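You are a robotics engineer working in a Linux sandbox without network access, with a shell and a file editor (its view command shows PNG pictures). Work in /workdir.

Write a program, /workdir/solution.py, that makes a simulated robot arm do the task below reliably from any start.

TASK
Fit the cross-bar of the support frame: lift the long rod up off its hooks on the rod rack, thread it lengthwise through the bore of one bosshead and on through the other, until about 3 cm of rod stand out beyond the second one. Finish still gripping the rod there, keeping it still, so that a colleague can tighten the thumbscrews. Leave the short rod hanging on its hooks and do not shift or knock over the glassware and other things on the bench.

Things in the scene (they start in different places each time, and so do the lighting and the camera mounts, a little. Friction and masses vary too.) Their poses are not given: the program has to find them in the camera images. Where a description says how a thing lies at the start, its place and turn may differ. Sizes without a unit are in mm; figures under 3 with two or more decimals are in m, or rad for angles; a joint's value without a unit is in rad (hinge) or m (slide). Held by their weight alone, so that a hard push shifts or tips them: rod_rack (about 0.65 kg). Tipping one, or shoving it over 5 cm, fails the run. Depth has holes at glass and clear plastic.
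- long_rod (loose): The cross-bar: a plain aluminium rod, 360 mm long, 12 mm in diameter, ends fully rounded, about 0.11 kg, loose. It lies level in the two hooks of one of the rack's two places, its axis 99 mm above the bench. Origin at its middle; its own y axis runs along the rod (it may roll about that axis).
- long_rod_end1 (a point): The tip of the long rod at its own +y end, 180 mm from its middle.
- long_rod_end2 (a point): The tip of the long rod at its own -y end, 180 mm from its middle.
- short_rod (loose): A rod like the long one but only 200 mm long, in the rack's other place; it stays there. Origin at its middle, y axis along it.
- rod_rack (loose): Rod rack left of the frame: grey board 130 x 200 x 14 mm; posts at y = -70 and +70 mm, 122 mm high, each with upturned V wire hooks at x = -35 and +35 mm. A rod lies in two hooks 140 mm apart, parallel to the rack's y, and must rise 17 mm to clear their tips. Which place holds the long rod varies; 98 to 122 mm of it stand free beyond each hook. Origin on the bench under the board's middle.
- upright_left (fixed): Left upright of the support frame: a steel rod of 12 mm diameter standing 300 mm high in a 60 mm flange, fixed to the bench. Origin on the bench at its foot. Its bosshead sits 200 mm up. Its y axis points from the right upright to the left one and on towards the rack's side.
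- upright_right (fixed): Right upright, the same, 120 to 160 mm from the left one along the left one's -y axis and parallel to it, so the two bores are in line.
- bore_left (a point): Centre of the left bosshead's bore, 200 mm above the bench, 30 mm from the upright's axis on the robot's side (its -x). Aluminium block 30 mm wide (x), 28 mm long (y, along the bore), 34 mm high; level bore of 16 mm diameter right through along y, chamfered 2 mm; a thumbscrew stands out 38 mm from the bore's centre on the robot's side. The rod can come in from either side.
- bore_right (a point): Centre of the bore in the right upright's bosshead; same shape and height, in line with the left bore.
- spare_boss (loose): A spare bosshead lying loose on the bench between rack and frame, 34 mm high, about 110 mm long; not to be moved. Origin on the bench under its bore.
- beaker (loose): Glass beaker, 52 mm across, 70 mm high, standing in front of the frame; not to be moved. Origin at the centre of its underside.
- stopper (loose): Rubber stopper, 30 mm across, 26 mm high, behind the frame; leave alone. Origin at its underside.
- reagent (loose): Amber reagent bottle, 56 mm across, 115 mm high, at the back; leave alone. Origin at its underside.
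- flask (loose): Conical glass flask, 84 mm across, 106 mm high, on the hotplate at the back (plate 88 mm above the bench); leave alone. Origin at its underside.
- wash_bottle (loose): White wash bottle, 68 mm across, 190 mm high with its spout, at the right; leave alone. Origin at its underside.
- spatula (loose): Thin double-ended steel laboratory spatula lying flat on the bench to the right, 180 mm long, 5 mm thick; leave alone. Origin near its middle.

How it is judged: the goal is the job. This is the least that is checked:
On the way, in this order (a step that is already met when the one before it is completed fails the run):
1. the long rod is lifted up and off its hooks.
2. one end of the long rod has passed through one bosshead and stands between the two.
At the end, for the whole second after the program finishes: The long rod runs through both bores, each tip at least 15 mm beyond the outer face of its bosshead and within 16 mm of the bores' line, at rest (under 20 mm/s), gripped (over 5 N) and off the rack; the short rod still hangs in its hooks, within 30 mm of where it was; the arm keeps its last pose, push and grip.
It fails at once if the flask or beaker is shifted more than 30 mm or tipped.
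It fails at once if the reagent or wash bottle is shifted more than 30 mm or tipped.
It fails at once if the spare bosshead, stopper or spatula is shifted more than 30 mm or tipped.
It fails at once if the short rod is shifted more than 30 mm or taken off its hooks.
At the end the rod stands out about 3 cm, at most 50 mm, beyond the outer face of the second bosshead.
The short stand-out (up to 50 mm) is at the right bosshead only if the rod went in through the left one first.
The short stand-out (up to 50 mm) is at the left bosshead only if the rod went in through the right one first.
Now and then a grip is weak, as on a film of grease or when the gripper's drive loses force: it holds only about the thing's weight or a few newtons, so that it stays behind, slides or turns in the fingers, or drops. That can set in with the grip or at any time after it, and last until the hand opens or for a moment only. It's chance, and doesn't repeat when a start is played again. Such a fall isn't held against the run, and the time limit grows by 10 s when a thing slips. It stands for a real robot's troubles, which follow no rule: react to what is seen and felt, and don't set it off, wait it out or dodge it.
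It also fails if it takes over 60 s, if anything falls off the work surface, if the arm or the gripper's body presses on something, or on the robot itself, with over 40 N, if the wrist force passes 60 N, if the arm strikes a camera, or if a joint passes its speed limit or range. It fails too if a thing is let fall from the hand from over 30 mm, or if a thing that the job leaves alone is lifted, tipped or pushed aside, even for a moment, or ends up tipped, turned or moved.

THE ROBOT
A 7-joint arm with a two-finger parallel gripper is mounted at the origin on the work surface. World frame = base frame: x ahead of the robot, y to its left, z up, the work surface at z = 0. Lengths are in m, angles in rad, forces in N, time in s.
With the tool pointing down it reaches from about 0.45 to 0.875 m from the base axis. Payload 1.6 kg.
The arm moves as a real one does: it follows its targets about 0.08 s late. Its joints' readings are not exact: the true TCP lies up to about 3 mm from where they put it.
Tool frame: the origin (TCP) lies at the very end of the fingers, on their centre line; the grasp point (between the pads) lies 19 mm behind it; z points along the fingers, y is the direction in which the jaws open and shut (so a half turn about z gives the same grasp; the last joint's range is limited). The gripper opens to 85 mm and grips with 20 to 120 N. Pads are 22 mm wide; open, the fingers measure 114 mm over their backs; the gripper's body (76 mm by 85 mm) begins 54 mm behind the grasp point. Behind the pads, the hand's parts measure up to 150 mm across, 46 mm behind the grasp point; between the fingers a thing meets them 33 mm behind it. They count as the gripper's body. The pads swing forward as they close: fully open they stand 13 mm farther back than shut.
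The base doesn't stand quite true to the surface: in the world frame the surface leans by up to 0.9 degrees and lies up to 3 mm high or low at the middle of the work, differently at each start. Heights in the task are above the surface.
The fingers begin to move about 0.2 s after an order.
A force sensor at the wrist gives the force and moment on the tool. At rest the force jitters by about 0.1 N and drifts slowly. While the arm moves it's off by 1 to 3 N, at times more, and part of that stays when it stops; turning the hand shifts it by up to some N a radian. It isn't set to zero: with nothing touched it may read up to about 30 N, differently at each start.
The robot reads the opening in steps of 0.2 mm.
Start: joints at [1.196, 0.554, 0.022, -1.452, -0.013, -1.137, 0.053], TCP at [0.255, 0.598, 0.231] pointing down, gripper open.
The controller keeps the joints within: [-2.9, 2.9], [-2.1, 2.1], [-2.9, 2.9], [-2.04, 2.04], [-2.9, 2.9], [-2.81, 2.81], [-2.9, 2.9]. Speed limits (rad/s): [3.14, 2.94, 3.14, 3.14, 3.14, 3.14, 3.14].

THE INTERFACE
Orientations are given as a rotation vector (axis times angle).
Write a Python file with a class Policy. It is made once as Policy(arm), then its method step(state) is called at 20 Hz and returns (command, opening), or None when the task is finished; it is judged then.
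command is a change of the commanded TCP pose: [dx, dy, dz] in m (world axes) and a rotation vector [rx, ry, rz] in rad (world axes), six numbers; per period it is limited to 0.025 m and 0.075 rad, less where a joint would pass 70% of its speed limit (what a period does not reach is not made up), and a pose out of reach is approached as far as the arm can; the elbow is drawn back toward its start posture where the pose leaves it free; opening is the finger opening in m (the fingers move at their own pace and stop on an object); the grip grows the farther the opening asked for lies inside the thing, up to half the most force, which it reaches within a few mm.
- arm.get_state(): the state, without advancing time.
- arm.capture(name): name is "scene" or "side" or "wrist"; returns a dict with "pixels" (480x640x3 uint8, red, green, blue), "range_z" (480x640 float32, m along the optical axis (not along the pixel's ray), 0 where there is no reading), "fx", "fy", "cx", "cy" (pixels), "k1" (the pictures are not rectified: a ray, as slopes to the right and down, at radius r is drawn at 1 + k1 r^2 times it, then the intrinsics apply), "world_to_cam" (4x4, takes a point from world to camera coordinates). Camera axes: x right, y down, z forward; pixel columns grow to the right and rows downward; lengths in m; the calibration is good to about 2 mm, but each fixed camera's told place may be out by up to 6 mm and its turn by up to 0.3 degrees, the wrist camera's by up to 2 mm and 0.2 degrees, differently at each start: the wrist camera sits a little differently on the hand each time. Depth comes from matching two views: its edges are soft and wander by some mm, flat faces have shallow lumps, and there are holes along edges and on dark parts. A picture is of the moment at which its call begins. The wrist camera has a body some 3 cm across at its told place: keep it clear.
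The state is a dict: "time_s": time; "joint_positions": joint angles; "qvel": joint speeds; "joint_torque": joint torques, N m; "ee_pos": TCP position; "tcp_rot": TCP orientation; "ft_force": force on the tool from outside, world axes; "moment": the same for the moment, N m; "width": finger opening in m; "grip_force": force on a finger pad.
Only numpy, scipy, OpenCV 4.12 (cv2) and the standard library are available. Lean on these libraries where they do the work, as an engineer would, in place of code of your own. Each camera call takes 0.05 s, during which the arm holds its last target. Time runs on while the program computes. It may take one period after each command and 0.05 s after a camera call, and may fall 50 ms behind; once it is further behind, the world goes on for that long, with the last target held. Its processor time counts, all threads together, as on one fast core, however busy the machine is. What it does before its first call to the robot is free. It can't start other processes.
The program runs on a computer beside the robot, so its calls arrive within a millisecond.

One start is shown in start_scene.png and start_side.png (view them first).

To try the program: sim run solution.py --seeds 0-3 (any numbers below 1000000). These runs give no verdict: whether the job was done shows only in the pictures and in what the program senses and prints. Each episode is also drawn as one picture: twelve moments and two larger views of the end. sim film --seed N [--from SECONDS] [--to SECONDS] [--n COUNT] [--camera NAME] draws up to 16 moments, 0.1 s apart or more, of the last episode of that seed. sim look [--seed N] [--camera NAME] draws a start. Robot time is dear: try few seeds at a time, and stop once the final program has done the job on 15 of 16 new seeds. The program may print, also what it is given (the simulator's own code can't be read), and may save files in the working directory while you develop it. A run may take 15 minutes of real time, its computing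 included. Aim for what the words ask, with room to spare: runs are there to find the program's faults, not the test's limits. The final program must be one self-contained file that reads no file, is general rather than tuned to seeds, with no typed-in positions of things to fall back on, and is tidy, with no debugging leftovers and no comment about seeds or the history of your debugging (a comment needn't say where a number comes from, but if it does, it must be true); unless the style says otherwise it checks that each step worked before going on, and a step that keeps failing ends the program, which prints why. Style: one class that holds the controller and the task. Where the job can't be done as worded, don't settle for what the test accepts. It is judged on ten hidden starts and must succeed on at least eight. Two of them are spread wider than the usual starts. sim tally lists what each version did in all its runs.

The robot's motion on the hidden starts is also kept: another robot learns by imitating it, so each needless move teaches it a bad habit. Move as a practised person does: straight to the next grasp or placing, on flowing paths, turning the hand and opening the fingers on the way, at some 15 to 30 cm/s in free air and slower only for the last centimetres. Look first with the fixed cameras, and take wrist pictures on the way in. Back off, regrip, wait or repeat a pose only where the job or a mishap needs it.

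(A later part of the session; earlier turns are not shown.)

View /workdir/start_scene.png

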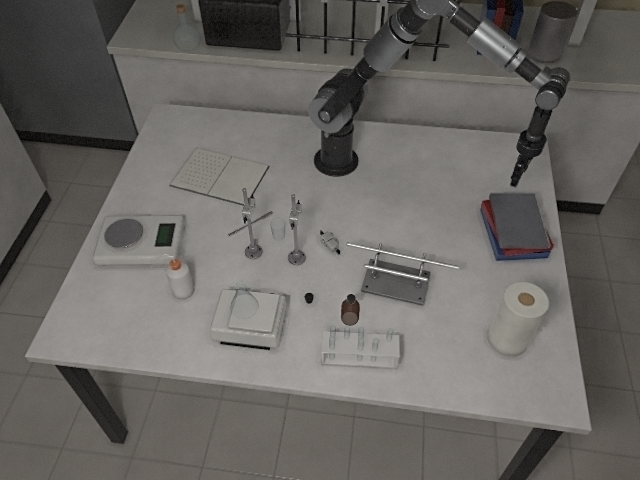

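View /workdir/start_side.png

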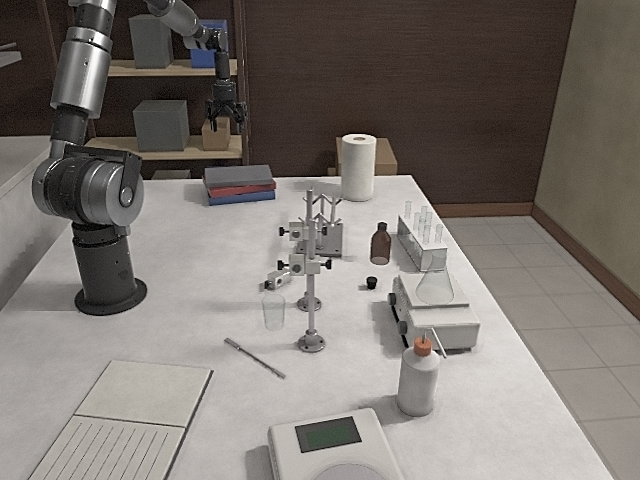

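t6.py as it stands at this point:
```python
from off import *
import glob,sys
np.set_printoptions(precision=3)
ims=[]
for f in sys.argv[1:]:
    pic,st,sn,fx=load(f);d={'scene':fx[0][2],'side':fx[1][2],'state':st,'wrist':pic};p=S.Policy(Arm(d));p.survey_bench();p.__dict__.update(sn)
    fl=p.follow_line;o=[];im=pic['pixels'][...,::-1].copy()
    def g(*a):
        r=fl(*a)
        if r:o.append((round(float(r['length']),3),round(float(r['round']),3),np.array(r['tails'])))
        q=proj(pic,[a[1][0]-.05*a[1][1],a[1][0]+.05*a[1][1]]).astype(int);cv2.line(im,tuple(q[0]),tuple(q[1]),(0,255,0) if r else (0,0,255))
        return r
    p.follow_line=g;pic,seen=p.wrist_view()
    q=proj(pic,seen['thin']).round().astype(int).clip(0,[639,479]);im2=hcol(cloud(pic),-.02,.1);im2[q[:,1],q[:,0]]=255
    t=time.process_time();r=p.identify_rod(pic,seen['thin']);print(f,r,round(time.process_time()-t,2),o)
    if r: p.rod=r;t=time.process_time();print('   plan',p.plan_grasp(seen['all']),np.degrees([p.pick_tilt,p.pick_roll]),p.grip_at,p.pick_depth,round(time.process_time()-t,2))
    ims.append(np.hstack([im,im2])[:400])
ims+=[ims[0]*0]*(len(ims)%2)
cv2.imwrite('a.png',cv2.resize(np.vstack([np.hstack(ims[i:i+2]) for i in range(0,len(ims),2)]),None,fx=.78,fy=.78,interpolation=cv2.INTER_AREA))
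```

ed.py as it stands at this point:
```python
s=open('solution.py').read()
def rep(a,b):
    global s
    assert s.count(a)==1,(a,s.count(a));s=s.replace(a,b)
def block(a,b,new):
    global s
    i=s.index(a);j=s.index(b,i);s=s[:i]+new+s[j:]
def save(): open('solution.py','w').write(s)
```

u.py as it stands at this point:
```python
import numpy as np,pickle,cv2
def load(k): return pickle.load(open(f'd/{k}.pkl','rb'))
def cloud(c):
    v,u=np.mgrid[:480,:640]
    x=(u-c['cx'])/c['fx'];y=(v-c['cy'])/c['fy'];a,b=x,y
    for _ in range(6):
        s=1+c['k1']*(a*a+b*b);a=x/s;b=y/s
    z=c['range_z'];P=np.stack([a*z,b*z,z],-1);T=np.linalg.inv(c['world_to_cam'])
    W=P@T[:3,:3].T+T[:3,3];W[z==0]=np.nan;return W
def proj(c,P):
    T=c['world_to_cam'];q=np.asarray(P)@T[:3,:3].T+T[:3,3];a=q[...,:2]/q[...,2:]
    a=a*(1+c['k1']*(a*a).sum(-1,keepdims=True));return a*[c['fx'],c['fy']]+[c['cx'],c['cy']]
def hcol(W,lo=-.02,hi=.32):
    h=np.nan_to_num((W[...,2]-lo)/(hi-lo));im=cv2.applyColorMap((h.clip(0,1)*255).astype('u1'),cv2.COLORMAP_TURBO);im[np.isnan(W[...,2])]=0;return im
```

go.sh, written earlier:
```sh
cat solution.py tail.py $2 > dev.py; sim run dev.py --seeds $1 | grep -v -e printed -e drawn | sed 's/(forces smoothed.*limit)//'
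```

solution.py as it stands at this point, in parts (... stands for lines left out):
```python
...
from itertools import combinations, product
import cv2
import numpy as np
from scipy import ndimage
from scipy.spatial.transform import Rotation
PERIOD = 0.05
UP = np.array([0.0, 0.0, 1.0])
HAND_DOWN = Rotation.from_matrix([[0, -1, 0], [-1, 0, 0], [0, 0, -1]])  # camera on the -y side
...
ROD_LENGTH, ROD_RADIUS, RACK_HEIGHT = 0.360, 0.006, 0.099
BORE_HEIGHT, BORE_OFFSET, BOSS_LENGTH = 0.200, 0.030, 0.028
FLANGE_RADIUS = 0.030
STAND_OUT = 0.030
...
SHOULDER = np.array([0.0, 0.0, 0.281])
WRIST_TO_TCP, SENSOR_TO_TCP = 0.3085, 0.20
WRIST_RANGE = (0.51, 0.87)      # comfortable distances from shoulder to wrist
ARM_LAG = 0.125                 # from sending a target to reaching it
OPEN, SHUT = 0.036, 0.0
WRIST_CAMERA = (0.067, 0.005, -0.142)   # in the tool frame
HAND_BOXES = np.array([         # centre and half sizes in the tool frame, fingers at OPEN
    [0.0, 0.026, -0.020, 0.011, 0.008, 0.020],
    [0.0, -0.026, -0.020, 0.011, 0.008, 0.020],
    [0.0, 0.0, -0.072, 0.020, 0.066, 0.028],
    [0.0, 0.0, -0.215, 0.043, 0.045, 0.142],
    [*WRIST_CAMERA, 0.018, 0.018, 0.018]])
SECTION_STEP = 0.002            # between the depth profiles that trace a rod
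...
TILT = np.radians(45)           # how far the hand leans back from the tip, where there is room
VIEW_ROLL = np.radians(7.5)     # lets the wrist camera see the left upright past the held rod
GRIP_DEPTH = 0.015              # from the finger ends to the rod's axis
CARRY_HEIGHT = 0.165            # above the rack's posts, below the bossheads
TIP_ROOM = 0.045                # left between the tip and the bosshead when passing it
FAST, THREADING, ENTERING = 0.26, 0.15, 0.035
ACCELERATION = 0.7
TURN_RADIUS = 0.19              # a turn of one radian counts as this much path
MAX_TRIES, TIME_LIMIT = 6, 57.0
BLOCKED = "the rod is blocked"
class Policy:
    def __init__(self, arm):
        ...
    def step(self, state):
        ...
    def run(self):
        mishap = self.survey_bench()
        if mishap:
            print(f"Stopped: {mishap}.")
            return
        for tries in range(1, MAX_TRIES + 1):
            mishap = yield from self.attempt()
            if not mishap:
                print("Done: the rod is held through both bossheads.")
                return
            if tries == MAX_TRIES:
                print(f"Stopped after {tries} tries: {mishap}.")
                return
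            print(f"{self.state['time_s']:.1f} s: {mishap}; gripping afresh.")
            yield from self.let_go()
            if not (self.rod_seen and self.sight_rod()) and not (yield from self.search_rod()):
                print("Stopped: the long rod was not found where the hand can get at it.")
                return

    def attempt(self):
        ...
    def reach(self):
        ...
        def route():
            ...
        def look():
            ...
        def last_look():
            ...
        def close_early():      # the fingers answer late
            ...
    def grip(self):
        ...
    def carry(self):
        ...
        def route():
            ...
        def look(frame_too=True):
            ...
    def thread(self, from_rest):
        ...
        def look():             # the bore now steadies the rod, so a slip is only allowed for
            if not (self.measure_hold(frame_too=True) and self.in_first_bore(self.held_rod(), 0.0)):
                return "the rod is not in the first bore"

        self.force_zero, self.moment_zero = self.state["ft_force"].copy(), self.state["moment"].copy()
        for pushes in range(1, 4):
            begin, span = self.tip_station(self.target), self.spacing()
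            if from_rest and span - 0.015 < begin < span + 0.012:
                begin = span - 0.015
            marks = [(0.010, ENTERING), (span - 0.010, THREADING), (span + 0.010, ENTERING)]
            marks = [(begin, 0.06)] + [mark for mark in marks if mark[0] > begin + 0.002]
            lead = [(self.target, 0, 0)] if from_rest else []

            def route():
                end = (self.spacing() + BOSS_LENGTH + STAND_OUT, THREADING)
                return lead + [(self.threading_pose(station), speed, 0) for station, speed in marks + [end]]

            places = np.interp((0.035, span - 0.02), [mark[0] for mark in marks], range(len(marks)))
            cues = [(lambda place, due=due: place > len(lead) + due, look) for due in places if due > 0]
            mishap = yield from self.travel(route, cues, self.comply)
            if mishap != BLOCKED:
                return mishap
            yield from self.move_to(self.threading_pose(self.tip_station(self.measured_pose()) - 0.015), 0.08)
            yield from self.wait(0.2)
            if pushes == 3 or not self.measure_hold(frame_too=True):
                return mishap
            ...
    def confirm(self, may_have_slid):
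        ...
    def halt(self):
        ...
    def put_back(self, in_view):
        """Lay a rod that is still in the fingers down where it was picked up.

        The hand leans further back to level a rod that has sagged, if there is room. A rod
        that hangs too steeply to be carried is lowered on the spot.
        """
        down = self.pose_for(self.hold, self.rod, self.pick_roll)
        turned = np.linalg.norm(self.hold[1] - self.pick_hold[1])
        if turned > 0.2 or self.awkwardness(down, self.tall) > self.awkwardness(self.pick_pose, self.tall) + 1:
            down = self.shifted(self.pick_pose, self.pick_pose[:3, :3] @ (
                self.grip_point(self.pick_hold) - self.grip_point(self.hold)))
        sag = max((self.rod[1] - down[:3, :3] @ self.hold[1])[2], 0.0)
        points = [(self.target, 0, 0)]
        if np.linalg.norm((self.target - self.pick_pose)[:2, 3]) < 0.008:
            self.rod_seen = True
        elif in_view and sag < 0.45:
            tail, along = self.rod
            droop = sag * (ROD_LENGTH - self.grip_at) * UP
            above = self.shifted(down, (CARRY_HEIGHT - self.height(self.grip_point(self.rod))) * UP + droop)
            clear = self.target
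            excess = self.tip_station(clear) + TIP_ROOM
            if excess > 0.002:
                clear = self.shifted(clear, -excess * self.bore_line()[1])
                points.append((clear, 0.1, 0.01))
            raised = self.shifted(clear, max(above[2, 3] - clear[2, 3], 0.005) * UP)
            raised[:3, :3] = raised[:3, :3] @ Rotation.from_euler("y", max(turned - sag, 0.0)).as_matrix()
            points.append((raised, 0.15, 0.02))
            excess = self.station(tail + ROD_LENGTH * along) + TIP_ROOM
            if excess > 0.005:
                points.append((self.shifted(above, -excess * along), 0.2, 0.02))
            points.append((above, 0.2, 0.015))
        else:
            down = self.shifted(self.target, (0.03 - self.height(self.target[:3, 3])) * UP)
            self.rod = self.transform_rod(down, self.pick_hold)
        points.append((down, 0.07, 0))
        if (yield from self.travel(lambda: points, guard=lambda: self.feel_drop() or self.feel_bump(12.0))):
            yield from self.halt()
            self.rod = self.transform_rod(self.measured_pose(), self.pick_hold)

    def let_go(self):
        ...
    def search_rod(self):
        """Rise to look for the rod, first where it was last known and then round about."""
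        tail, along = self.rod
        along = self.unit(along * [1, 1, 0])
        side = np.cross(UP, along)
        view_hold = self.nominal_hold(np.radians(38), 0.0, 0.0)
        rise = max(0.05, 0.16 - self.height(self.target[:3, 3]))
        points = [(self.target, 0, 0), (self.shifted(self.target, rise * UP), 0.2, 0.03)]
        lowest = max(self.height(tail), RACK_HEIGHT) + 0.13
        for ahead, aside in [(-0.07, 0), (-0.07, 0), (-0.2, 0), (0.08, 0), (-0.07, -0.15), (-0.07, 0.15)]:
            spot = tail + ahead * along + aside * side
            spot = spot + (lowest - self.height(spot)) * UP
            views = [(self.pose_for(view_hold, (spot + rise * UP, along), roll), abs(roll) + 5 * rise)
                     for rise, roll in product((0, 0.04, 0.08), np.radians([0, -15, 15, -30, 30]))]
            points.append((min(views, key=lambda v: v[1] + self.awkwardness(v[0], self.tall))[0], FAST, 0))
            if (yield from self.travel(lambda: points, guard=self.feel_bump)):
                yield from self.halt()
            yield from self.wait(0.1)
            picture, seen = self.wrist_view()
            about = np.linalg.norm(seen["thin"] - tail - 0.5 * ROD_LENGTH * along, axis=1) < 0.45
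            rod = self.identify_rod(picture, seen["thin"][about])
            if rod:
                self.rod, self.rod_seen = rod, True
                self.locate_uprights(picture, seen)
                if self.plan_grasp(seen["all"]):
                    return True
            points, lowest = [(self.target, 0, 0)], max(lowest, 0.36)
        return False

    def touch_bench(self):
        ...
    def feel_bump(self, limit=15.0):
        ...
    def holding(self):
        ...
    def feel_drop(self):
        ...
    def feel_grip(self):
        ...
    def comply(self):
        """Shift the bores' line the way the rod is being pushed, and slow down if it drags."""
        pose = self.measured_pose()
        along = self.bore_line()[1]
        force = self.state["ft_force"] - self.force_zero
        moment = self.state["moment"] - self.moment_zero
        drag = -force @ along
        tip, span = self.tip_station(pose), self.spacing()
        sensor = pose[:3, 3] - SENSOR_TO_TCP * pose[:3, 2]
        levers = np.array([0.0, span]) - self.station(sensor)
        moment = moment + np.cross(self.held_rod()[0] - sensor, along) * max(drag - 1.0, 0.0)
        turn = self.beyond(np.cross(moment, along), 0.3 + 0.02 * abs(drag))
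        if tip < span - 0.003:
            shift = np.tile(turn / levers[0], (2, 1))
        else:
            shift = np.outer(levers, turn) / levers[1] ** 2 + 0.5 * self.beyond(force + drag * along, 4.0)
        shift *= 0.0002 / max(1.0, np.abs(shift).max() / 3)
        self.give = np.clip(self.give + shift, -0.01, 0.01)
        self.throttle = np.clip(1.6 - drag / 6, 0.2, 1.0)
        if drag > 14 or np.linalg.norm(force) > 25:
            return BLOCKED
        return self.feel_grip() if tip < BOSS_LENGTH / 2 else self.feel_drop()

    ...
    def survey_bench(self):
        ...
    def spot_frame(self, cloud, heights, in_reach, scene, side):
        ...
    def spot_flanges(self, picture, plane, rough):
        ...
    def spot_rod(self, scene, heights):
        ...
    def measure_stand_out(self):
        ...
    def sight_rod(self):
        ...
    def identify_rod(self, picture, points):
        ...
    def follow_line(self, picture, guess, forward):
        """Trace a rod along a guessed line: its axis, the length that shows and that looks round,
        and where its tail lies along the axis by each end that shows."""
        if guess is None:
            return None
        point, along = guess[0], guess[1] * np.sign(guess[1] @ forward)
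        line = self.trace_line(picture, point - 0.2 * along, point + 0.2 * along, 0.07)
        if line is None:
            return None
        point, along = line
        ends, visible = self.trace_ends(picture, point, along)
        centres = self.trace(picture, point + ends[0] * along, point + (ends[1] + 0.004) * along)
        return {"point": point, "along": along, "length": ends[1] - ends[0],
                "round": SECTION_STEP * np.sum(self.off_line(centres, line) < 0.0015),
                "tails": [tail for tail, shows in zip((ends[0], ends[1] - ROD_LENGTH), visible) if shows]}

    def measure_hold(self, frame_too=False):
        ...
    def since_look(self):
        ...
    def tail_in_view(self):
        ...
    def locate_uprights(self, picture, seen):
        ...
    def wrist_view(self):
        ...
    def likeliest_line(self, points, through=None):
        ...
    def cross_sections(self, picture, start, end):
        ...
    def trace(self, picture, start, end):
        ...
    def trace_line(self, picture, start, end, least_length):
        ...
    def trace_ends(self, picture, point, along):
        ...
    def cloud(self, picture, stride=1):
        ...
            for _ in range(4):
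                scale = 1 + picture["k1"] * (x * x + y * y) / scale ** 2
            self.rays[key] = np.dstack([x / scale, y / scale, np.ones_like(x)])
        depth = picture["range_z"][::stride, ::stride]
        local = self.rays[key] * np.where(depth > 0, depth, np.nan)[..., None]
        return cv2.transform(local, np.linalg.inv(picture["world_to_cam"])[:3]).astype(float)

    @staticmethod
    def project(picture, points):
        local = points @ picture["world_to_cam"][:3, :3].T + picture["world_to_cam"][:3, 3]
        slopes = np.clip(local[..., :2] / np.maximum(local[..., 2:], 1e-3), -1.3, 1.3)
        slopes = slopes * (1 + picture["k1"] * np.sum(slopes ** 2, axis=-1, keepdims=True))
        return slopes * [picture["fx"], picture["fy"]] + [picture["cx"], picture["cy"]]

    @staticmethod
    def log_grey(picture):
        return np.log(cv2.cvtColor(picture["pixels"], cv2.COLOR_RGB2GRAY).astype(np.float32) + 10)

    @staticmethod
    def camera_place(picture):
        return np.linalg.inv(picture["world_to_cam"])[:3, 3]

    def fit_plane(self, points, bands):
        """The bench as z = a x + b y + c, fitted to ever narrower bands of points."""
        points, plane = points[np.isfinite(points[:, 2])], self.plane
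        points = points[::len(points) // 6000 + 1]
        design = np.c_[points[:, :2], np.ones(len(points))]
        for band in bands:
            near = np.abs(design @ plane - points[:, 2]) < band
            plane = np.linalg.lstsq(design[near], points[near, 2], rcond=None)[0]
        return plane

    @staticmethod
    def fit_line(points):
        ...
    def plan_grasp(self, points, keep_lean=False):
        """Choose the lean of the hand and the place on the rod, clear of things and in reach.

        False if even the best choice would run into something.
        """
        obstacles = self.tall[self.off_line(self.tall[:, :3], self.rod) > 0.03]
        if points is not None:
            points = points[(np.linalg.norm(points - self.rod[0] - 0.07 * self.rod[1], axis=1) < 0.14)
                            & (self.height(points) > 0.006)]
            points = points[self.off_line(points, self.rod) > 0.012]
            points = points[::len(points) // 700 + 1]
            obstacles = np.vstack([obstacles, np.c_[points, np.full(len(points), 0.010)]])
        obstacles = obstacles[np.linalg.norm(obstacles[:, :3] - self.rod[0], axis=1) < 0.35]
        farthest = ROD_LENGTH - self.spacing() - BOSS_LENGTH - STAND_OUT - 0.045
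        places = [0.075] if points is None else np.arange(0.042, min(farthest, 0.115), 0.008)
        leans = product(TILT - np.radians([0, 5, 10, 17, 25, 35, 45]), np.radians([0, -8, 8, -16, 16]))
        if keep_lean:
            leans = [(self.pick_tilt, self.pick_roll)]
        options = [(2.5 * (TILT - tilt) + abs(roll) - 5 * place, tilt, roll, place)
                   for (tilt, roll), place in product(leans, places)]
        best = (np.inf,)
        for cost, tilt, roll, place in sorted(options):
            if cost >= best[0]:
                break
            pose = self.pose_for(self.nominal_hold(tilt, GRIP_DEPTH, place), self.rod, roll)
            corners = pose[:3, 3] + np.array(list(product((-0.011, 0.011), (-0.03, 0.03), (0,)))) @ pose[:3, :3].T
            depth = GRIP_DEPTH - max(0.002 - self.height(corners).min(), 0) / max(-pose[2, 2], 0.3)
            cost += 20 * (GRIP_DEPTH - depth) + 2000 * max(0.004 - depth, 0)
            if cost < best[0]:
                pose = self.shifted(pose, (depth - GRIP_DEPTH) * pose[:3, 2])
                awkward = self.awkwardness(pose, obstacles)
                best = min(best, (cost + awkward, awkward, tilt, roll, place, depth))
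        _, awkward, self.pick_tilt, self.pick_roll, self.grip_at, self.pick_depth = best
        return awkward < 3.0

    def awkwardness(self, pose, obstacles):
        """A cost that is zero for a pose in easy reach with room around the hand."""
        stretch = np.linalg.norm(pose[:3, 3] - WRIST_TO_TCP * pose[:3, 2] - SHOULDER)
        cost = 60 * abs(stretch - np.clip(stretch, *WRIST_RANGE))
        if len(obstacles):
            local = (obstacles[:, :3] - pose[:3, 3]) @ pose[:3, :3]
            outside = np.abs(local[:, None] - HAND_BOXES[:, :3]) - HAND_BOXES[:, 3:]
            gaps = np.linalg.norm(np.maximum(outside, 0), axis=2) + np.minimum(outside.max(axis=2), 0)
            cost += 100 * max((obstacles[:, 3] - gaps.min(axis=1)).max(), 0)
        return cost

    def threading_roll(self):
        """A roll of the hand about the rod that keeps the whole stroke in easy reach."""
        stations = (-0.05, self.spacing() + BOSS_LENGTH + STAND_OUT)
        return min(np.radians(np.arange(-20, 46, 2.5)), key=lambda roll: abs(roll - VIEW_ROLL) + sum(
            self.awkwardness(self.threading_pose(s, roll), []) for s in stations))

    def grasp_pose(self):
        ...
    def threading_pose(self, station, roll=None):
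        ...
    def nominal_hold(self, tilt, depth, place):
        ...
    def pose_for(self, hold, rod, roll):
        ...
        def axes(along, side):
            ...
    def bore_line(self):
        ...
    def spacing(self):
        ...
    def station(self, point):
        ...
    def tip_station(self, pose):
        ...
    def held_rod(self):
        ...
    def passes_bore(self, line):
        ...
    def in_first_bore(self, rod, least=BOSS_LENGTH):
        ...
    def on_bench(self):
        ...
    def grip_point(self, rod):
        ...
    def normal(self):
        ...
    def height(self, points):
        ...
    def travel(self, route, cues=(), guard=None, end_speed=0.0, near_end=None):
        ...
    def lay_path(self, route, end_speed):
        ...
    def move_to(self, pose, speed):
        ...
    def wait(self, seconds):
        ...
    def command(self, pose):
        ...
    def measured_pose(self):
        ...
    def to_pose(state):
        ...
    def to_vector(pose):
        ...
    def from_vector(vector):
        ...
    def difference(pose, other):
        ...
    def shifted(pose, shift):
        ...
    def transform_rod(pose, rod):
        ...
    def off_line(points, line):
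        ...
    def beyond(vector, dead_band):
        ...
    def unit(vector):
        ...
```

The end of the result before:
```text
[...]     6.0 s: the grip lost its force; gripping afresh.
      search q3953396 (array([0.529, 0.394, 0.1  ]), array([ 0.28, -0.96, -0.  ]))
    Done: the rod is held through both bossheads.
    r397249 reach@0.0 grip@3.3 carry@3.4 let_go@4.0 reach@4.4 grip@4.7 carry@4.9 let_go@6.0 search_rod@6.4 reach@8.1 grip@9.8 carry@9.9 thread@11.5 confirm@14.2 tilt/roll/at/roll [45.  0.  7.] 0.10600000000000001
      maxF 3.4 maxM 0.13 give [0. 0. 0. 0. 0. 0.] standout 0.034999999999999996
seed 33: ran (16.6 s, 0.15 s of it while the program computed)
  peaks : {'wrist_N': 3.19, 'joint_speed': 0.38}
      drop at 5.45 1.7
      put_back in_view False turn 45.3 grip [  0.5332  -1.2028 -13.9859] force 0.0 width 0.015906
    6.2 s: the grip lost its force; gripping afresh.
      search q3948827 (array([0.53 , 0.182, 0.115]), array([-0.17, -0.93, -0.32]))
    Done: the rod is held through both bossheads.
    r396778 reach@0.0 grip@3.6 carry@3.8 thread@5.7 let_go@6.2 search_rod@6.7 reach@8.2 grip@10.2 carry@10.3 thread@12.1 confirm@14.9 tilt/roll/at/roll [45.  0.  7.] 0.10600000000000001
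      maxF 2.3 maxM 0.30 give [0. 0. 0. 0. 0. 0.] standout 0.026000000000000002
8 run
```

```bash
cd /workdir; python3 t6.py q3933640 q3935564 q3941122 q3943185 q3813518 q3935697
```

View /workdir/a.png

```text
q3933640 None 0.16 [(0.375, 0.236, array([], dtype=float64)), (0.221, 0.154, array([-0.113, -0.252])), (0.2, 0.17, array([-0.103, -0.263]))]
q3935564 None 0.15 [(0.373, 0.254, array([], dtype=float64)), (0.219, 0.134, array([-0.111, -0.252])), (0.196, 0.138, array([-0.099, -0.263]))]
q3941122 None 0.17 [(0.373, 0.284, array([], dtype=float64)), (0.22, 0.13, array([-0.101, -0.241])), (0.196, 0.174, array([-0.107, -0.271])), (0.237, 0.106, array([], dtype=float64))]
q3943185 None 0.16 [(0.34, 0.222, array([], dtype=float64)), (0.199, 0.12, array([-0.091, -0.252]))]
q3813518 None 0.11 []
q3935697 (array([0.387, 0.248, 0.005]), array([ 0.259, -0.966, -0.002])) 0.16 [(0.183, 0.072, array([-0.254])), (0.362, 0.17, array([-0.273, -0.271])), (0.196, 0.15, array([-0.093, -0.257])), (0.362, 0.174, array([-0.293, -0.291]))]
   plan False [0. 0.] 0.07400000000000001 0.0029788712223586967 0.13
```

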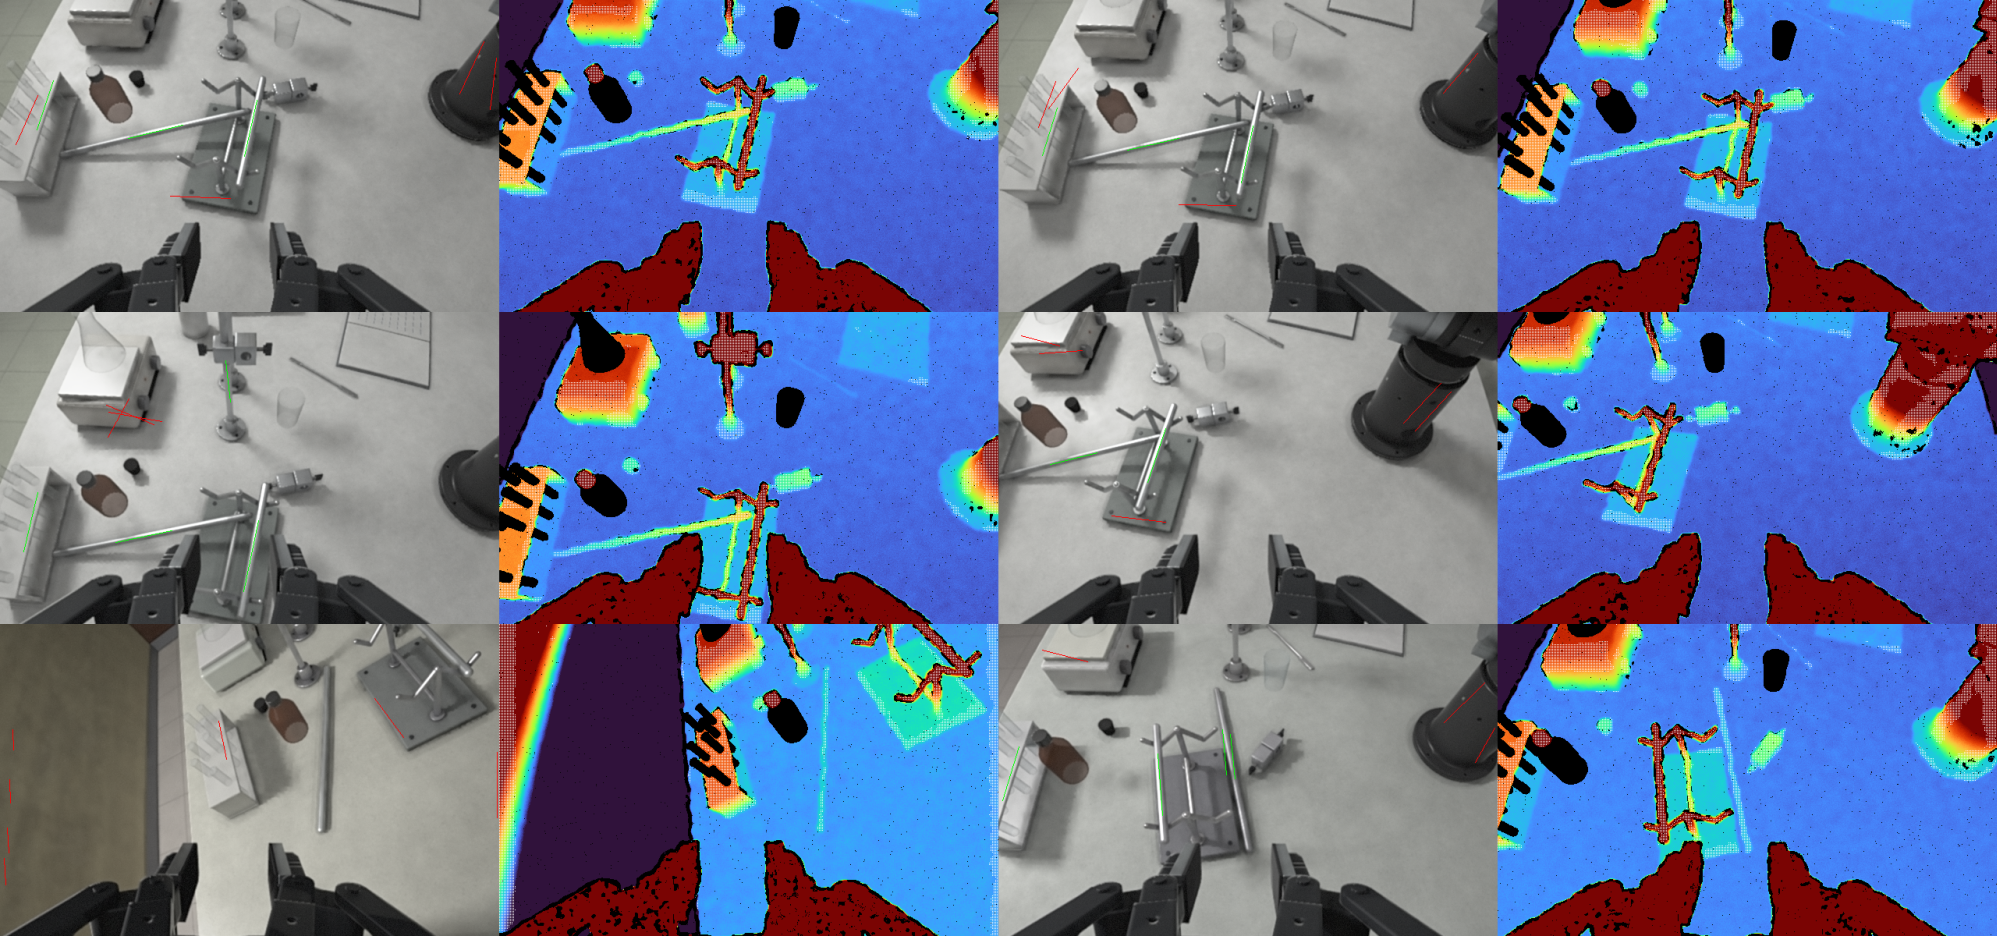

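```bash
cd /workdir; python3 - <<'E'
from ed import *
block("    def awkwardness(","    def threading_roll",'''    @staticmethod
    def strain(pose):
        """A cost that is zero for a pose in easy reach."""
        stretch = np.linalg.norm(pose[:3, 3] - WRIST_TO_TCP * pose[:3, 2] - SHOULDER)
        return 60 * abs(stretch - np.clip(stretch, *WRIST_RANGE))

    @staticmethod
    def crowding(pose, obstacles):
        """The centimetres by which the hand cuts into the room to be left round the obstacles."""
        local = (obstacles[:, :3] - pose[:3, 3]) @ pose[:3, :3]
        outside = np.abs(local[:, None] - HAND_BOXES[:, :3]) - HAND_BOXES[:, 3:]
        gaps = np.linalg.norm(np.maximum(outside, 0), axis=2) + np.minimum(outside.max(axis=2), 0)
        return 100 * np.max(obstacles[:, 3] - gaps.min(axis=1), initial=0.0)

''')
rep("self.awkwardness(self.threading_pose(s, roll), [])","self.strain(self.threading_pose(s, roll))")
rep("""                awkward = self.awkwardness(pose, obstacles)
                best = min(best, (cost + awkward, awkward, tilt, roll, place, depth))
        _, awkward, self""","""                crowding = self.crowding(pose, obstacles)
                best = min(best, (cost + 2 * crowding + self.strain(pose), crowding, tilt, roll, place, depth))
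        _, crowding, self""")
rep("return awkward < 3.0","return crowding < 2.0")
rep("self.awkwardness(down, self.tall) > self.awkwardness(self.pick_pose, self.tall) + 1","self.strain(down) + self.crowding(down, self.tall) > 1")
rep("""            points.append((min(views, key=lambda v: v[1] + self.awkwardness(v[0], self.tall))[0], FAST, 0))
""","""            view, _ = min(views, key=lambda v: v[1] + self.strain(v[0]) + self.crowding(v[0], self.tall))
            points.append((view, FAST, 0))
""")
rep("""        return {"point": point, "along": along, "length": ends[1] - ends[0],""","""        tails = [tail for tail, shows in zip((ends[0], ends[1] - ROD_LENGTH), visible) if shows]
        if not tails and abs(ends[1] - ends[0] - ROD_LENGTH) < 0.01:
            tails = [(ends[0] + ends[1] - ROD_LENGTH) / 2]
        return {"point": point, "along": along, "length": ends[1] - ends[0], "tails": tails,""")
rep(""" < 0.0015),
                "tails": [tail for tail, shows in zip((ends[0], ends[1] - ROD_LENGTH), visible) if shows]}""",""" < 0.0015)}""")
rep("""        mishap = self.survey_bench()
        if mishap:
            print""","""        for _ in range(3):
            mishap = self.survey_bench()
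            if not mishap:
                break
        else:
            print""")
rep("2000 * max(0.004 - depth, 0)","2000 * max(0.003 - depth, 0)")
save()
E
cat > f1.py <<'E'
class Policy(Policy):
    def bore_line(s):
        e,a=super().bore_line();ang=s.first_scene['fx']*1000
        if not hasattr(s,'pp'): s.pp=1;print('  err',np.round([4.5*np.cos(ang),4.5*np.sin(ang)],1))
        return e+[.0045*np.cos(ang),0,.0045*np.sin(ang)],a
E
cat > f2.py <<'E'
class Policy(Policy):
    # loosen briefly late in the carry, or in the bore
    def inject(s,st,r):
        if not hasattr(s,'td'): s.td=None;s.at=[-.03,-.011,.06,.12][int(s.first_scene['fx']*1000)%4]
        if s.td is None and s.phase in('carry','thread') and st['ee_pos'][2]>.175 and s.tip_station(s.measured_pose())>s.at-.015: s.td=st['time_s'];print('  loosen',s.td,s.at)
        if s.td and s.td<=st['time_s']<s.td+(.12 if s.at<0 else .4): return r[0],.0119
        return r
    def feel_grip(s): return s.feel_drop()
E
cat > f3.py <<'E'
class Policy(Policy):
    def plan_grasp(s,points,keep_lean=False):
        if points is None: s.pick_tilt,s.pick_roll=np.radians(20),np.radians(-8);keep_lean=True
        return super().plan_grasp(points,keep_lean)
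E
sh go.sh 34-37 f1.py; sh go.sh 38-43 f2.py; sh go.sh 44-45 f3.py
```

```text
seed 34: ran (9.63 s, 0.08 s of it while the program computed)
  peaks : {'wrist_N': 2.98, 'joint_speed': 0.36}
      err [-4.4  0.9]
    Done: the rod is held through both bossheads.
    r404434 reach@0.0 grip@3.3 carry@3.4 thread@5.2 confirm@7.9 tilt/roll/at/roll [45.  0. 20.] 0.066
      maxF 3.5 maxM 0.82 give [ 3.9  0.5 -0.2  4.6  0.5 -0.3] standout 0.033
seed 35: ran (10.21 s, 0.06 s of it while the program computed)
  peaks : {'wrist_N': 3.51, 'joint_speed': 0.36}
      err [-4.4  0.9]
    Done: the rod is held through both bossheads.
    r404678 reach@0.0 grip@3.2 carry@3.3 thread@5.6 confirm@8.5 tilt/roll/at/roll [45.  0. 45.] 0.07400000000000001
      maxF 3.9 maxM 0.85 give [ 2.8  0.8 -1.4  2.9  0.8 -1.5] standout 0.028
seed 36: ran (9.52 s, 0.07 s of it while the program computed)
  peaks : {'wrist_N': 3.08, 'joint_speed': 0.36}
      err [-4.4  0.9]
    Done: the rod is held through both bossheads.
    r404472 reach@0.0 grip@3.3 carry@3.4 thread@5.0 confirm@7.8 tilt/roll/at/roll [45.  0.  7.] 0.07400000000000001
      maxF 4.5 maxM 0.84 give [ 2.4  0.  -0.4  2.7  0.  -0.5] standout 0.030000000000000002
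seed 37: ran (10.29 s, 0.09 s of it while the program computed)
  peaks : {'wrist_N': 3.23, 'joint_speed': 0.37}
      err [-4.4  0.9]
    Done: the rod is held through both bossheads.
    r404437 reach@0.0 grip@3.0 carry@3.1 thread@5.8 confirm@8.6 tilt/roll/at/roll [45.  0. 40.] 0.07400000000000001
      maxF 3.9 maxM 0.77 give [ 2.2  0.5 -0.2  2.7  0.6 -0.3] standout 0.032
4 run
seed 38: ran (22.4 s, 0.05 s of it while the program computed)
  peaks : {'wrist_N': 5.38, 'joint_speed': 0.36}
      loosen 4.7 -0.011
      put_back in_view True turn 61.0 grip [ -1.6874  -0.7017 -14.0186] force 58.7 width 0.010363
    10.1 s: the rod is not in the first bore; gripping afresh.
      search q4077326 (array([0.513, 0.491, 0.091]), array([-0.08, -1.  ,  0.01]))
      put_back in_view True turn 48.7 grip [ -0.9192  -1.0007 -14.0091] force 60.1 width 0.010122
    15.2 s: the rod turned 4 degrees in the fingers; gripping afresh.
    Done: the rod is held through both bossheads.
    r410144 reach@0.0 grip@3.1 carry@3.2 thread@4.8 let_go@10.1 search_rod@10.5 reach@12.3 grip@14.0 carry@14.1 let_go@15.2 reach@15.6 grip@16.1 carry@16.2 thread@17.8 confirm@20.7 tilt/roll/at/roll [45.  0.  7.] 0.07400000000000001
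      maxF 5.7 maxM 1.69 give [0. 0. 0. 0. 0. 0.] standout 0.028
seed 39: ran (19.66 s, 0.16 s of it while the program computed)
  peaks : {'wrist_N': 4.44, 'joint_speed': 0.36}
      loosen 4.975 -0.011
      put_back in_view True turn 52.2 grip [ -0.1541  -0.9712 -14.5997] force 58.7 width 0.010122
    9.5 s: the rod is not in the first bore; gripping afresh.
      search q4078751 (array([0.443, 0.467, 0.102]), array([-0.01, -1.  , -0.01]))
    Done: the rod is held through both bossheads.
    r409426 reach@0.0 grip@3.1 carry@3.3 thread@5.1 let_go@9.5 search_rod@9.9 reach@11.6 grip@13.2 carry@13.3 thread@15.1 confirm@17.9 tilt/roll/at/roll [45.  0.  7.] 0.066
      maxF 6.3 maxM 0.36 give [0. 0. 0. 0. 0. 0.] standout 0.028
seed 40: ran (20.16 s, 0.16 s of it while the program computed)
  peaks : {'wrist_N': 7.77, 'joint_speed': 0.35}
      loosen 4.9917 -0.011
      put_back in_view True turn 63.4 grip [ -1.783   -2.904  -13.7418] force 58.7 width 0.010363
    10.4 s: the rod is not in the first bore; gripping afresh.
      search q4083526 (array([0.617, 0.36 , 0.094]), array([-0.5 , -0.86,  0.01]))
    Done: the rod is held through both bossheads.
    r410315 reach@0.0 grip@3.6 carry@3.8 thread@5.1 let_go@10.4 search_rod@10.8 reach@12.6 grip@14.3 carry@14.4 thread@15.8 confirm@18.5 tilt/roll/at/roll [45.  0.  7.] 0.07400000000000001
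      maxF 6.2 maxM 2.05 give [0. 0. 0. 0. 0. 0.] standout 0.030000000000000002
seed 41: ran (20.28 s, 0.08 s of it while the program computed)
  peaks : {'wrist_N': 5.64, 'joint_speed': 0.33}
      loosen 4.8833 -0.011
      put_back in_view True turn 61.8 grip [ -0.5085  -1.1496 -15.0631] force 58.7 width 0.010363
    10.4 s: the rod is not in the first bore; gripping afresh.
      search q4077896 (array([0.555, 0.335, 0.095]), array([ 0.28, -0.96,  0.01]))
    Done: the rod is held through both bossheads.
    r409286 reach@0.0 grip@3.4 carry@3.5 thread@5.0 let_go@10.4 search_rod@10.8 reach@12.5 grip@14.0 carry@14.1 thread@15.7 confirm@18.6 tilt/roll/at/roll [45.  0.  7.] 0.066
      maxF 7.3 maxM 2.04 give [0. 0. 0. 0. 0. 0.] standout 0.028
seed 42: ran (20.52 s, 0.22 s of it while the program computed)
  peaks : {'wrist_N': 5.86, 'joint_speed': 0.38}
      loosen 4.65 -0.011
      put_back in_view True turn 67.4 grip [ -3.5767  -2.2235 -13.3533] force 59.9 width 0.010122
    10.7 s: the rod is not in the first bore; gripping afresh.
      search q4125949 (array([0.384, 0.431, 0.104]), array([ 0.46, -0.89, -0.01]))
    Done: the rod is held through both bossheads.
    r414049 reach@0.0 grip@3.0 carry@3.1 thread@4.8 let_go@10.7 search_rod@11.1 reach@12.8 grip@14.4 carry@14.5 thread@16.1 confirm@18.8 tilt/roll/at/roll [45.  0.  7.] 0.07400000000000001
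      maxF 5.5 maxM 1.87 give [0. 0. 0. 0. 0. 0.] standout 0.025
seed 43: ran (21.82 s, 0.12 s of it while the program computed)
  peaks : {'wrist_N': 15.95, 'joint_speed': 0.36}
      loosen 4.625 -0.011
      put_back in_view True turn 60.6 grip [ -0.9454  -1.242  -14.0201] force 58.7 width 0.010363
    10.0 s: the rod is not in the first bore; gripping afresh.
      search q4127458 (array([0.436, 0.433, 0.097]), array([-0.02, -1.  ,  0.01]))
      put_back in_view True turn 49.0 grip [ -0.9647  -1.1589 -14.4632] force 60.2 width 0.010122
    14.8 s: the rod turned 4 degrees in the fingers; gripping afresh.
    Done: the rod is held through both bossheads.
    r415661 reach@0.0 grip@3.2 carry@3.3 thread@4.8 let_go@10.0 search_rod@10.4 reach@12.1 grip@13.6 carry@13.7 let_go@14.8 reach@15.2 grip@15.6 carry@15.8 thread@17.3 confirm@20.1 tilt/roll/at/roll [45.  0.  7.] 0.066
      maxF 12.5 maxM 2.57 give [0. 0. 0. 0. 0. 0.] standout 0.030000000000000002
6 run
seed 44: ran (10.82 s, 0.12 s of it while the program computed)
  peaks : {'wrist_N': 2.5, 'joint_speed': 0.31}
    Done: the rod is held through both bossheads.
    r419266 reach@0.0 grip@3.5 carry@3.6 thread@6.4 confirm@9.1 tilt/roll/at/roll [20. -8. 18.] 0.082
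      maxF 3.3 maxM 0.12 give [0. 0. 0. 0. 0. 0.] standout 0.027
seed 45: ran (10.44 s, 0.14 s of it while the program computed)
  peaks : {'wrist_N': 3.08, 'joint_speed': 0.33}
    Done: the rod is held through both bossheads.
    r418857 reach@0.0 grip@3.3 carry@3.5 thread@6.0 confirm@8.7 tilt/roll/at/roll [20. -8.  7.] 0.07400000000000001
      maxF 3.2 maxM 0.12 give [0. 0. 0. 0. 0. 0.] standout 0.030000000000000002
2 run
```

```bash
cd /workdir; python3 - <<'E'
from ed import *
rep("if drag > 14 or np.linalg.norm(force) > 25:","if drag > 14 or np.linalg.norm(force) > 25 or np.linalg.norm(turn) > 1.1:")
rep("""            if pushes == 3 or not self.measure_hold(frame_too=True):
""","""            if pushes == 3 or not self.measure_hold(frame_too=True) or not self.passes_bore(self.held_rod()):
""")
save()
E
cat > df.py <<'E'
from u import *
import sys
ims=[]
for k in sys.argv[1:]:
    L,P,E,S=load(k);sc=[c['pixels'] for n,s,c in P if n=='scene'];a,b=(cv2.cvtColor(x,cv2.COLOR_RGB2GRAY)[165:350,170:490] for x in(sc[0],sc[-1]))
    ims.append(cv2.resize(np.dstack([a,b,b]),None,fx=2,fy=2,interpolation=cv2.INTER_CUBIC))
ims+=[ims[0]*0]*(-len(ims)%3)
cv2.imwrite('a.png',(np.vstack([np.hstack(ims[i:i+3]) for i in range(0,len(ims),3)])*1.3).clip(0,255).astype('u1'))
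E
python3 df.py r410144 r409426 r410315 r409286 r414049 r415661 r363679 r367001 r391559
cat > f4.py <<'E'
class Policy(Policy):
    # loose fingers from part-way through the bore until the hand opens
    def inject(s,st,r):
        if not hasattr(s,'td'): s.td=None;s.at=[.045,.11,.17][int(abs(s.uprights[0,0])*1e4)%3]
        if s.td is None and s.phase=='thread' and s.tip_station(s.measured_pose())>s.at-.02: s.td=st['time_s'];print('  loosen',s.td,s.at)
        if s.td and r[1]>.02: s.td=0
        if s.td: return r[0],.0121
        return r
E
sh go.sh 46-50 f4.py
```

View /workdir/a.png

```text
seed 46: ran (15.59 s, 0.14 s of it while the program computed)
  peaks : {'wrist_N': 3.14, 'joint_speed': 0.35}
      loosen 7.0417 0.17
    8.3 s: the tip is not where it should be, so the rod has slid in the fingers; gripping afresh.
      search q4238444 (array([0.447, 0.096, 0.164]), array([ 0.11, -0.98,  0.17]))
    Done: the rod is held through both bossheads.
    r424641 reach@0.0 grip@3.4 carry@3.5 thread@5.1 confirm@8.0 let_go@8.3 search_rod@8.7 reach@10.2 grip@11.8 thread@11.9 confirm@13.9 tilt/roll/at/roll [45.  8. 10.] 0.098
      maxF 4.1 maxM 0.27 give [0. 0. 0. 0. 0. 0.] standout 0.028
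seed 47: ran (15.98 s, 0.08 s of it while the program computed)
  peaks : {'wrist_N': 2.75, 'joint_speed': 0.35}
      loosen 5.9333 0.045
    8.2 s: the tip is not where it should be, so the rod has slid in the fingers; gripping afresh.
      search q4242487 (array([0.576, 0.149, 0.146]), array([-0.14, -0.98,  0.17]))
    Done: the rod is held through both bossheads.
    r425451 reach@0.0 grip@3.3 carry@3.4 thread@5.0 confirm@7.9 let_go@8.2 search_rod@8.6 reach@10.1 grip@11.6 thread@11.7 confirm@14.3 tilt/roll/at/roll [45.  0.  7.] 0.10600000000000001
      maxF 3.3 maxM 0.43 give [-0.  0. -0. -0.  0. -0.] standout 0.032
seed 48: ran (15.17 s, 0.17 s of it while the program computed)
  peaks : {'wrist_N': 2.87, 'joint_speed': 0.37}
      loosen 5.925 0.11
    7.6 s: the tip is not where it should be, so the rod has slid in the fingers; gripping afresh.
      search q4237104 (array([0.433, 0.252, 0.154]), array([ 0.15, -0.97,  0.17]))
    Done: the rod is held through both bossheads.
    r424705 reach@0.0 grip@3.1 carry@3.3 thread@4.6 confirm@7.3 let_go@7.6 search_rod@8.0 reach@9.6 grip@11.2 thread@11.3 confirm@13.5 tilt/roll/at/roll [45.  0.  7.] 0.11400000000000002
      maxF 2.7 maxM 0.24 give [0. 0. 0. 0. 0. 0.] standout 0.027
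seed 49: ran (16.25 s, 0.1 s of it while the program computed)
  peaks : {'wrist_N': 3.03, 'joint_speed': 0.34}
      loosen 6.0 0.045
    8.3 s: the tip is not where it should be, so the rod has slid in the fingers; gripping afresh.
      search q4242760 (array([0.518, 0.102, 0.151]), array([ 0.12, -0.98,  0.15]))
    Done: the rod is held through both bossheads.
    r425599 reach@0.0 grip@3.5 carry@3.6 thread@5.2 confirm@8.1 let_go@8.3 search_rod@8.7 reach@10.2 grip@11.7 thread@11.8 confirm@14.6 tilt/roll/at/roll [45.  0.  7.] 0.098
      maxF 3.9 maxM 0.30 give [0. 0. 0. 0. 0. 0.] standout 0.034999999999999996
seed 50: ran (17.43 s, 0.13 s of it while the program computed)
  peaks : {'wrist_N': 6.45, 'joint_speed': 0.36}
      put_back in_view True turn 47.8 grip [ -0.9687  -0.1056 -13.9766] force 59.6 width 0.010122
    4.2 s: the grip lost its force; gripping afresh.
      loosen 8.0833 0.11
    9.8 s: the tip is not where it should be, so the rod has slid in the fingers; gripping afresh.
      search q4287886 (array([0.379, 0.132, 0.158]), array([ 0.29, -0.95,  0.15]))
    Done: the rod is held through both bossheads.
    r429854 reach@0.0 grip@3.3 carry@3.4 let_go@4.2 reach@4.6 grip@5.0 carry@5.1 thread@6.8 confirm@9.5 let_go@9.8 search_rod@10.2 reach@11.8 grip@13.3 thread@13.5 confirm@15.7 tilt/roll/at/roll [45. 16. 25.] 0.042
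      maxF 2.8 maxM 0.35 give [-0.  -0.  -0.1 -0.  -0.  -0.1] standout 0.029
5 run
```

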